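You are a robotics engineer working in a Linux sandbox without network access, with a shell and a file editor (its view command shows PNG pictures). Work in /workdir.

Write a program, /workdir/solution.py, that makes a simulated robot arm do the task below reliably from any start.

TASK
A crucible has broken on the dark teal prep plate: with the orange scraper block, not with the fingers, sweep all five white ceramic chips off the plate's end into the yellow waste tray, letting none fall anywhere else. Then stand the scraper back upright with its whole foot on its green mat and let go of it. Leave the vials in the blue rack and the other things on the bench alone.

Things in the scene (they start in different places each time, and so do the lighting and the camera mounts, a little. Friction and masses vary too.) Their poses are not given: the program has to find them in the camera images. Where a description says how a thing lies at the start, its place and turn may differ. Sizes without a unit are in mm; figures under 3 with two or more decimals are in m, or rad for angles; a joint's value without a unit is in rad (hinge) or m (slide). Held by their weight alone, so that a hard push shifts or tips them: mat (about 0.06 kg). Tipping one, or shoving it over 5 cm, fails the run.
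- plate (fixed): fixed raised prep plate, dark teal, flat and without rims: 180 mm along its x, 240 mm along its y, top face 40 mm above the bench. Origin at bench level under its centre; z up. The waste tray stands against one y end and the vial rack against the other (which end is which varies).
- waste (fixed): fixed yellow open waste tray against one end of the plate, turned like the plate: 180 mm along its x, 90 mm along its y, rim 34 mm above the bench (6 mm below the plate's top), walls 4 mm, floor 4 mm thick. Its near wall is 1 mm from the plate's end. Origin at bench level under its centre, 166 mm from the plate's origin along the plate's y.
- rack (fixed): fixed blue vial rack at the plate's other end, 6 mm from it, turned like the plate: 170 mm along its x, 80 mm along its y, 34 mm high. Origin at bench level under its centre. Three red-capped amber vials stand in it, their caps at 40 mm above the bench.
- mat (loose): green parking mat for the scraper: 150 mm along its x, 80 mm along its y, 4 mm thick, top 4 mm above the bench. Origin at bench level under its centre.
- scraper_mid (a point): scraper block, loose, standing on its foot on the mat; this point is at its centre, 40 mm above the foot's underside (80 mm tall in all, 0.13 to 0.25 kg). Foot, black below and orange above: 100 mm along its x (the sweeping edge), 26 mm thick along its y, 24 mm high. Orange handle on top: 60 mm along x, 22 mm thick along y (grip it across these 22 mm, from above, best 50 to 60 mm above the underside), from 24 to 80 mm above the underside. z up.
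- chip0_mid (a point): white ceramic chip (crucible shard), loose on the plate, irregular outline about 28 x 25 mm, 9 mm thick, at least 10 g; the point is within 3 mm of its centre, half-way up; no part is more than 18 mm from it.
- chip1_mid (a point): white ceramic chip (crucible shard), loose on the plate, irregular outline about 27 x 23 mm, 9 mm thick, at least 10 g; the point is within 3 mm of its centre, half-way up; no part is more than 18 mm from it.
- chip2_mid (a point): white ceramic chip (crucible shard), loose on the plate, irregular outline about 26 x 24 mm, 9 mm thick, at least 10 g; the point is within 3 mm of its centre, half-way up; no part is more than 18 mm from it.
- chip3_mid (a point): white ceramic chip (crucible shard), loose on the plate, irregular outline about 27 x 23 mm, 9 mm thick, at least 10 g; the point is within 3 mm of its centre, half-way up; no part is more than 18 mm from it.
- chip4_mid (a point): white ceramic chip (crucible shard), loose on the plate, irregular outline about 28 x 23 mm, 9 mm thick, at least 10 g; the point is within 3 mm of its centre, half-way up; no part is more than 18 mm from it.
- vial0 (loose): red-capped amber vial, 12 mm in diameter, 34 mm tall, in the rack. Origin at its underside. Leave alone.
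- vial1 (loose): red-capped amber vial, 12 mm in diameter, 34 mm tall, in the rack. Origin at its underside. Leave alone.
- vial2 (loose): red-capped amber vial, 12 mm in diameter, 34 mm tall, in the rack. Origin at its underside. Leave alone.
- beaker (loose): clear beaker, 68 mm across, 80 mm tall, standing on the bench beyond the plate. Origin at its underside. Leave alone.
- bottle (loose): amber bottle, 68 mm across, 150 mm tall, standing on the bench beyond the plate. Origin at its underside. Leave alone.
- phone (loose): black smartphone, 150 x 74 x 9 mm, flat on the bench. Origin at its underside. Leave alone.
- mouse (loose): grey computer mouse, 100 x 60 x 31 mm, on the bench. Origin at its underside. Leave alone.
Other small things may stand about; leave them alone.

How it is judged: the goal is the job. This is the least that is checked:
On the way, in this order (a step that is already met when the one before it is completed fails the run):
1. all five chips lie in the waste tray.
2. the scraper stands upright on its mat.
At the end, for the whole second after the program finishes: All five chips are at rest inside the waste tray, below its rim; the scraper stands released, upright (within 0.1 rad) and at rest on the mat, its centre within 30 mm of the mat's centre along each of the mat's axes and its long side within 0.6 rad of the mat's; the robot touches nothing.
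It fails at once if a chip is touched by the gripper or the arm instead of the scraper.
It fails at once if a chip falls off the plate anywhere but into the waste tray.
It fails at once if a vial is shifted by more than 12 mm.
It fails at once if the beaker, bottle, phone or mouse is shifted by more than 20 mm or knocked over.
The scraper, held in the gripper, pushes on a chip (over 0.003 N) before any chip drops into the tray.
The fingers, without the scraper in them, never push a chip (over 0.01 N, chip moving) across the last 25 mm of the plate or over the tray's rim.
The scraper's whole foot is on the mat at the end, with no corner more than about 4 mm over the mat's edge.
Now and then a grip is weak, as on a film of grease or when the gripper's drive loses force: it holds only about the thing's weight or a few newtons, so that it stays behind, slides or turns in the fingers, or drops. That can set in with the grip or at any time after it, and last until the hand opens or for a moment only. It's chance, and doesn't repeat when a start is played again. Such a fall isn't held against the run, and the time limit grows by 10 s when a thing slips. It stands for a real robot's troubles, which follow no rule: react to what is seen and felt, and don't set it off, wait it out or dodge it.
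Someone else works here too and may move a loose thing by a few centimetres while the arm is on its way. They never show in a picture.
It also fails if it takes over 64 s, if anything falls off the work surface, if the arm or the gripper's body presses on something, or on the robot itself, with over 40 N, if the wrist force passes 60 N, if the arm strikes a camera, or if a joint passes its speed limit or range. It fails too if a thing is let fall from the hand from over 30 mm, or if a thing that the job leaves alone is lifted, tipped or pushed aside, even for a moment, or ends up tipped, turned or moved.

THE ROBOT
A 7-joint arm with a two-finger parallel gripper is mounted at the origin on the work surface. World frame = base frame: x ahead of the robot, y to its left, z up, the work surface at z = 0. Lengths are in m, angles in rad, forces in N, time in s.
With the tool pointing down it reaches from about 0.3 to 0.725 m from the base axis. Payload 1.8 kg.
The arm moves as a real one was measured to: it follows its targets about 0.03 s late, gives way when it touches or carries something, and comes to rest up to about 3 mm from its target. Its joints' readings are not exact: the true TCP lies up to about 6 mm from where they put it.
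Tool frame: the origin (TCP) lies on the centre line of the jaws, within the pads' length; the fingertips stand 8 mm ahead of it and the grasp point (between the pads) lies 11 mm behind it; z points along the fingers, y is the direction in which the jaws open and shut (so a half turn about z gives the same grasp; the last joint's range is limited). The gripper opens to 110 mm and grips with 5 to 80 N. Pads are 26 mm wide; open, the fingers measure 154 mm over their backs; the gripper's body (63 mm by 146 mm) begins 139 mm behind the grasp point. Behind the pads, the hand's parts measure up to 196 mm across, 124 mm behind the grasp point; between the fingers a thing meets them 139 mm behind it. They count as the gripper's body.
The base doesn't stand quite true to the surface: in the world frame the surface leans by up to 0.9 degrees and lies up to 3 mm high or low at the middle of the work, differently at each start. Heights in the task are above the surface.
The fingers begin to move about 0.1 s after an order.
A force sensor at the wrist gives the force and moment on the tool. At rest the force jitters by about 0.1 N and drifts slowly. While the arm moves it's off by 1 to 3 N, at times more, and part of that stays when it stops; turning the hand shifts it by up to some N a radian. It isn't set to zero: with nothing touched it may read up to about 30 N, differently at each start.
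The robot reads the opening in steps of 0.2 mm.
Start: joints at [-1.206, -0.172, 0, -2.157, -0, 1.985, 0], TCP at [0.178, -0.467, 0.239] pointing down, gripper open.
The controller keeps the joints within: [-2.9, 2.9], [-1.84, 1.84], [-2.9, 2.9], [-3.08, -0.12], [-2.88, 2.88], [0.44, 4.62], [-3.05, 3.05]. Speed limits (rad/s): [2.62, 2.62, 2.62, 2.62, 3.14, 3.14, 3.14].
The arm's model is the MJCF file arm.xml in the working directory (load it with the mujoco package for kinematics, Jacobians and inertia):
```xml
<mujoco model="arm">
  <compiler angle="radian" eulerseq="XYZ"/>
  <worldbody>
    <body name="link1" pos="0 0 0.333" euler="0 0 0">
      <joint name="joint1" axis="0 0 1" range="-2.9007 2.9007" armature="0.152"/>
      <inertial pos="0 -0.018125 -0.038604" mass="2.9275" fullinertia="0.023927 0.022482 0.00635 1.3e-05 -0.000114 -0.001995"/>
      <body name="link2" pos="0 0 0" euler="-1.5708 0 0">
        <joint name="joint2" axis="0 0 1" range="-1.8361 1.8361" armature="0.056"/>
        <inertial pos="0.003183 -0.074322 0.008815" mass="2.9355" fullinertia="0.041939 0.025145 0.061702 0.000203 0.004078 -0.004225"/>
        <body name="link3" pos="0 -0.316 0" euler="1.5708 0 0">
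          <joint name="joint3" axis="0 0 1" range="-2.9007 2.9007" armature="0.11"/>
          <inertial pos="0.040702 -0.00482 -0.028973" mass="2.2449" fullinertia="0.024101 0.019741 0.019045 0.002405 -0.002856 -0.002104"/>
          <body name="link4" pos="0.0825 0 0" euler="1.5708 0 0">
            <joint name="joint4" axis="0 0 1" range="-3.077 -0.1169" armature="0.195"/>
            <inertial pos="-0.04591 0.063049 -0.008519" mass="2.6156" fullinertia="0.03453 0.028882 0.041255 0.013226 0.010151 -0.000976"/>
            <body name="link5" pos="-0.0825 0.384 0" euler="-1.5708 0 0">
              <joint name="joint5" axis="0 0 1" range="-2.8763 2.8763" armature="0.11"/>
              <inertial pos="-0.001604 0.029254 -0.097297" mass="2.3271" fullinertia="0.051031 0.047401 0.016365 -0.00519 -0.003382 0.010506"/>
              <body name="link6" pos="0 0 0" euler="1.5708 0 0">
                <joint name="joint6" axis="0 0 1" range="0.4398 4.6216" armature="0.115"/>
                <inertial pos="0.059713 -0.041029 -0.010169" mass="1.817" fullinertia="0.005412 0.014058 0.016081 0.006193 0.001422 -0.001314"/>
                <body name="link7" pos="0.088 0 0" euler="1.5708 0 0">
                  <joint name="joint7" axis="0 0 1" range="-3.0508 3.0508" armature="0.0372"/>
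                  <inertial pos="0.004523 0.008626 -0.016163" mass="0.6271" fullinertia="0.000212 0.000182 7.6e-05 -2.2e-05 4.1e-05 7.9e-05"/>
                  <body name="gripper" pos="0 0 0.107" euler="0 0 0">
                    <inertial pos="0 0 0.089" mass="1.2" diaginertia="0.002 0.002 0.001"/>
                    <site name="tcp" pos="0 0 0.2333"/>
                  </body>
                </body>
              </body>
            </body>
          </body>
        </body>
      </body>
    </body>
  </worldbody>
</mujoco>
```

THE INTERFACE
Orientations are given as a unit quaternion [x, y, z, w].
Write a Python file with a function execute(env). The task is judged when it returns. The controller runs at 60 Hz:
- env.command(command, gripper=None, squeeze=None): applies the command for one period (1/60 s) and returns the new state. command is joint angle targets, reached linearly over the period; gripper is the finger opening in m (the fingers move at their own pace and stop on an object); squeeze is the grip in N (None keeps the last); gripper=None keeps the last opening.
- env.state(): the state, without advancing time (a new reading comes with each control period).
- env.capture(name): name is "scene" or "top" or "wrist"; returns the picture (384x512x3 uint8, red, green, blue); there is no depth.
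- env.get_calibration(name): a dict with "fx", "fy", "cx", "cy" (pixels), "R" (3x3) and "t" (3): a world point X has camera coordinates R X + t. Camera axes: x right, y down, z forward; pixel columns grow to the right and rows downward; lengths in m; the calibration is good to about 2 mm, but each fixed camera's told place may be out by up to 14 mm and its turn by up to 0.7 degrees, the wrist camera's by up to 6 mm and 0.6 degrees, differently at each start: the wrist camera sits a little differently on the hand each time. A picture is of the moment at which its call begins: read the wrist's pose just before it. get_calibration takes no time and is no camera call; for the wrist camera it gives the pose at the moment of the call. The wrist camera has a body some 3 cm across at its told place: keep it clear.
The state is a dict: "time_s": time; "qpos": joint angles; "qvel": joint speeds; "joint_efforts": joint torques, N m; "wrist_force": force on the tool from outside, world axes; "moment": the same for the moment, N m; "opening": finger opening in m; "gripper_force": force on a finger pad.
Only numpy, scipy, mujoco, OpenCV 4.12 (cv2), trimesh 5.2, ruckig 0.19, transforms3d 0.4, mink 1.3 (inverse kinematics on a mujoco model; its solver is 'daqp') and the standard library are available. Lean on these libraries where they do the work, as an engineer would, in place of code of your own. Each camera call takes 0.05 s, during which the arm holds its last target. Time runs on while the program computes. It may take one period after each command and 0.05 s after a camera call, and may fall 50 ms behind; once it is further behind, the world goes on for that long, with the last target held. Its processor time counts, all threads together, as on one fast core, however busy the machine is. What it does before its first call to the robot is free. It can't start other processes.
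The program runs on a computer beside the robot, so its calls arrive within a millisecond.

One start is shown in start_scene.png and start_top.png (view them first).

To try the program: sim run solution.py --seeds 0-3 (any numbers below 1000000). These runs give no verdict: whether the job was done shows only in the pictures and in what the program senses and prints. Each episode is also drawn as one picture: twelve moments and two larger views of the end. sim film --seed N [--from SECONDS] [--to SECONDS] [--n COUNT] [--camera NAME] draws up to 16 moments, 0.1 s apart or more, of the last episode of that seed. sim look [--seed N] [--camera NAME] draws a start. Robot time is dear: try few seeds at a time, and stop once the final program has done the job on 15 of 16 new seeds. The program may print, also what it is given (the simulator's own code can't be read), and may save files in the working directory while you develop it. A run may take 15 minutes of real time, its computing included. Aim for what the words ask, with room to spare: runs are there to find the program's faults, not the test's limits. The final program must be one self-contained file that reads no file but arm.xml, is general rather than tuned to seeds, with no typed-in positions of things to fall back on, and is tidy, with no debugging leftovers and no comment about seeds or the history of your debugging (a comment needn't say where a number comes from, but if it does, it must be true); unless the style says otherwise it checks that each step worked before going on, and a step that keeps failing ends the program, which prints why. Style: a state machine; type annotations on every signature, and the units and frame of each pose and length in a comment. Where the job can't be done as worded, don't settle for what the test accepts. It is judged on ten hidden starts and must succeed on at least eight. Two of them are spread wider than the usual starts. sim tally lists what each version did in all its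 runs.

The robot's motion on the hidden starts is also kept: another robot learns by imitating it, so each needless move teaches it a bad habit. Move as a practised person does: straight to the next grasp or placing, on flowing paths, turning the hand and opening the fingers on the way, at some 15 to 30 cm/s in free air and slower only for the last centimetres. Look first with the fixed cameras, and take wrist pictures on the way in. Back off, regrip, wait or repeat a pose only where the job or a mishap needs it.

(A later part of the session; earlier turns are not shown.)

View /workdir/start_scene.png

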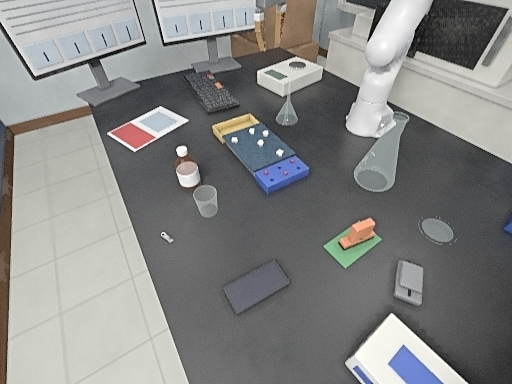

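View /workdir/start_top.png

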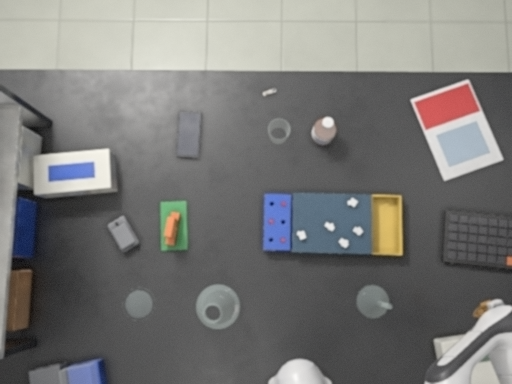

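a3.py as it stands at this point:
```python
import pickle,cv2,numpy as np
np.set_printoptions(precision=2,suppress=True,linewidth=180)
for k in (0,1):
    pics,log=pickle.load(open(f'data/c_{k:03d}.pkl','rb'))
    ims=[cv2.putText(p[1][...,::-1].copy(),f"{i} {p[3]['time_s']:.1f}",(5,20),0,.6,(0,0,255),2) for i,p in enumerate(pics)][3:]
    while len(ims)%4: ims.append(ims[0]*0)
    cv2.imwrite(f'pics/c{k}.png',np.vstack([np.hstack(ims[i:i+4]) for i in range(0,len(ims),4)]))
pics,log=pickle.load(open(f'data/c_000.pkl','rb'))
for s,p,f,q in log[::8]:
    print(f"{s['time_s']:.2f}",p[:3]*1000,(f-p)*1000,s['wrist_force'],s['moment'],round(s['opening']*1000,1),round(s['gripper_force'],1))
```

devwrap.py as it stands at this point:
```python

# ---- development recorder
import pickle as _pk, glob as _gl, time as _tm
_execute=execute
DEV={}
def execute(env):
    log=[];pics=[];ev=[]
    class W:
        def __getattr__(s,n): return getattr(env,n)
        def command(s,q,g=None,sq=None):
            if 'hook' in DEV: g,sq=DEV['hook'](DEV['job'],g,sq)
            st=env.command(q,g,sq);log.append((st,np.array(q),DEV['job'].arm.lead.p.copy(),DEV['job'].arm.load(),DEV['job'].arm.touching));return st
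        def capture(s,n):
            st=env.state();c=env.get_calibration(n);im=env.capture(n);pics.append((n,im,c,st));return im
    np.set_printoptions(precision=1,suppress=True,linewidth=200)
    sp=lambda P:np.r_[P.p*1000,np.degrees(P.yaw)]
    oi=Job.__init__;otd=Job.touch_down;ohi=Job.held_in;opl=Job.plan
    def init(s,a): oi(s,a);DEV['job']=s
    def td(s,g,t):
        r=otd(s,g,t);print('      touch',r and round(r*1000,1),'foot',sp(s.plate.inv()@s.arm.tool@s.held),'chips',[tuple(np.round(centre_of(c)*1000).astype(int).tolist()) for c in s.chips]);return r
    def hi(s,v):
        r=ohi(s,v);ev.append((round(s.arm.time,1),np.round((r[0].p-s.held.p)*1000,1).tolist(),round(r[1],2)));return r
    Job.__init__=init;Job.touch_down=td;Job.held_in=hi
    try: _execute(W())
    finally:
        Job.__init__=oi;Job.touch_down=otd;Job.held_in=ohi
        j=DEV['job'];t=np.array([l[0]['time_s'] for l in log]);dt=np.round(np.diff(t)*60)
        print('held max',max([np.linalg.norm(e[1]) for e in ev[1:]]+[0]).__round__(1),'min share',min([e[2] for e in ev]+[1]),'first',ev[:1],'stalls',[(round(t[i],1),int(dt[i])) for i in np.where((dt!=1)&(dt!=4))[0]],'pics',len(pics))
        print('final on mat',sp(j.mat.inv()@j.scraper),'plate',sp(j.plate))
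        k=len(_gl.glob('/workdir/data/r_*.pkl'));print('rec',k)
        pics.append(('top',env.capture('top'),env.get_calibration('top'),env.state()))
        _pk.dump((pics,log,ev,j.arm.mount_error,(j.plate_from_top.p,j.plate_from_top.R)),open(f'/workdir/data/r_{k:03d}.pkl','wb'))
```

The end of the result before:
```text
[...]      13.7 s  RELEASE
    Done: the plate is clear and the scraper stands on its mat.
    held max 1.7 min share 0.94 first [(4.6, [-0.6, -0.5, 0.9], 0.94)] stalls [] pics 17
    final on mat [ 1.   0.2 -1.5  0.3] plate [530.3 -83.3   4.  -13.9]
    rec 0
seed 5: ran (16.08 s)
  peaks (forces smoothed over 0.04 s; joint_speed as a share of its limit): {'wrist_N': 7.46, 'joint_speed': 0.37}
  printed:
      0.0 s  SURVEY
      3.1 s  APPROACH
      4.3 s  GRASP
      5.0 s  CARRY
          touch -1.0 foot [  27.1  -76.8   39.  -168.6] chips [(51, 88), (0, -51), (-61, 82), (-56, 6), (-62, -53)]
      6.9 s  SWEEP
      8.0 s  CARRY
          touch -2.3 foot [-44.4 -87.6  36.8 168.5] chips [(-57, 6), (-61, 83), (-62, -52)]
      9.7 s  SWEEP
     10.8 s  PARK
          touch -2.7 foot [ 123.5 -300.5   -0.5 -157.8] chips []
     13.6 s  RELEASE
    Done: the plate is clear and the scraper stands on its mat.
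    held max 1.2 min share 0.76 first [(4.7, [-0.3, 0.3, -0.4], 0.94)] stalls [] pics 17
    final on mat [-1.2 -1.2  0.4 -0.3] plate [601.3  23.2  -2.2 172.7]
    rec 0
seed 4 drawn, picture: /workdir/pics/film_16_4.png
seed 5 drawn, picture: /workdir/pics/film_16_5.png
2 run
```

View /workdir/pics/film_16_4.png

```bash
cd /workdir; cat > rep.py <<'E'
import sys,pickle,cv2,numpy as np,mujoco
np.set_printoptions(precision=1,suppress=True,linewidth=200)
m=mujoco.MjModel.from_xml_path('arm.xml');d=mujoco.MjData(m)
pics,log,ev,*_=pickle.load(open(f'data/r_{sys.argv[1]}.pkl','rb'))
def fk(q): d.qpos[:]=q;mujoco.mj_kinematics(m,d);return d.site_xpos[0].copy()
t=np.array([l[0]['time_s'] for l in log]);P=np.array([fk(l[0]['qpos']) for l in log])
V=np.array([np.linalg.norm(fk(l[0]['qpos']+1e-4*l[0]['qvel'])-p)*1e4 for l,p in zip(log,P)])
rows=[(P[:,2],0,.26,'z'),(V,0,.45,'speed'),(np.array([l[3][2] for l in log]),-8,12,'load z'),(np.array([np.hypot(*l[3][:2]) for l in log]),0,12,'load xy'),(np.array([l[0]['opening'] for l in log]),0,.11,'opening'),(np.array([l[0]['gripper_force'] for l in log]),0,50,'grip')]
W=1800;H=170;im=np.full((H*len(rows),W,3),255,np.uint8);X=t/t[-1]*(W-1)
for s in range(int(t[-1])+1): x=int(s/t[-1]*W);cv2.line(im,(x,0),(x,len(im)),(220,220,220));cv2.putText(im,str(s),(x+2,len(im)-4),0,.4,(0,0,0))
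for p in pics: x=int(p[3]['time_s']/t[-1]*W);cv2.line(im,(x,0),(x,len(im)),(150,220,150))
for i,(y,a,b,n) in enumerate(rows):
    Y=lambda y:(i+1)*H-(np.clip(y,a,b)-a)/(b-a)*H
    cv2.line(im,(0,int(Y(0))),(W,int(Y(0))),(120,120,120));cv2.polylines(im,[np.int32(np.c_[X,Y(y)])],False,(200,0,0),1,cv2.LINE_AA);cv2.putText(im,f'{n} {a}..{b}',(4,i*H+14),0,.5,(0,0,200))
cv2.imwrite('pics/plot.png',im)
a,b=(float(sys.argv[2]),float(sys.argv[3])) if len(sys.argv)>2 else (0,99)
ims=[cv2.putText(p[1][...,::-1].copy(),f"{i} {p[3]['time_s']:.1f}",(5,20),0,.6,(0,0,255),2) for i,p in enumerate(pics) if a<=p[3]['time_s']<=b][:20]
while len(ims)%4: ims.append(ims[0]*0)
cv2.imwrite('pics/rec.png',np.vstack([np.hstack(ims[i:i+4]) for i in range(0,len(ims),4)]))
E
python rep.py 000
sed -i "s/k=len(_gl.glob('\/workdir\/data\/r_\*.pkl'));print('rec',k)/k=int(abs(j.plate_from_top.p[0]*1e7+log[-1][0]['wrist_force'][0]*1e5))%100000;print('rec',f'{k:03d}')/" devwrap.py
```

View /workdir/pics/plot.png

View /workdir/pics/rec.png

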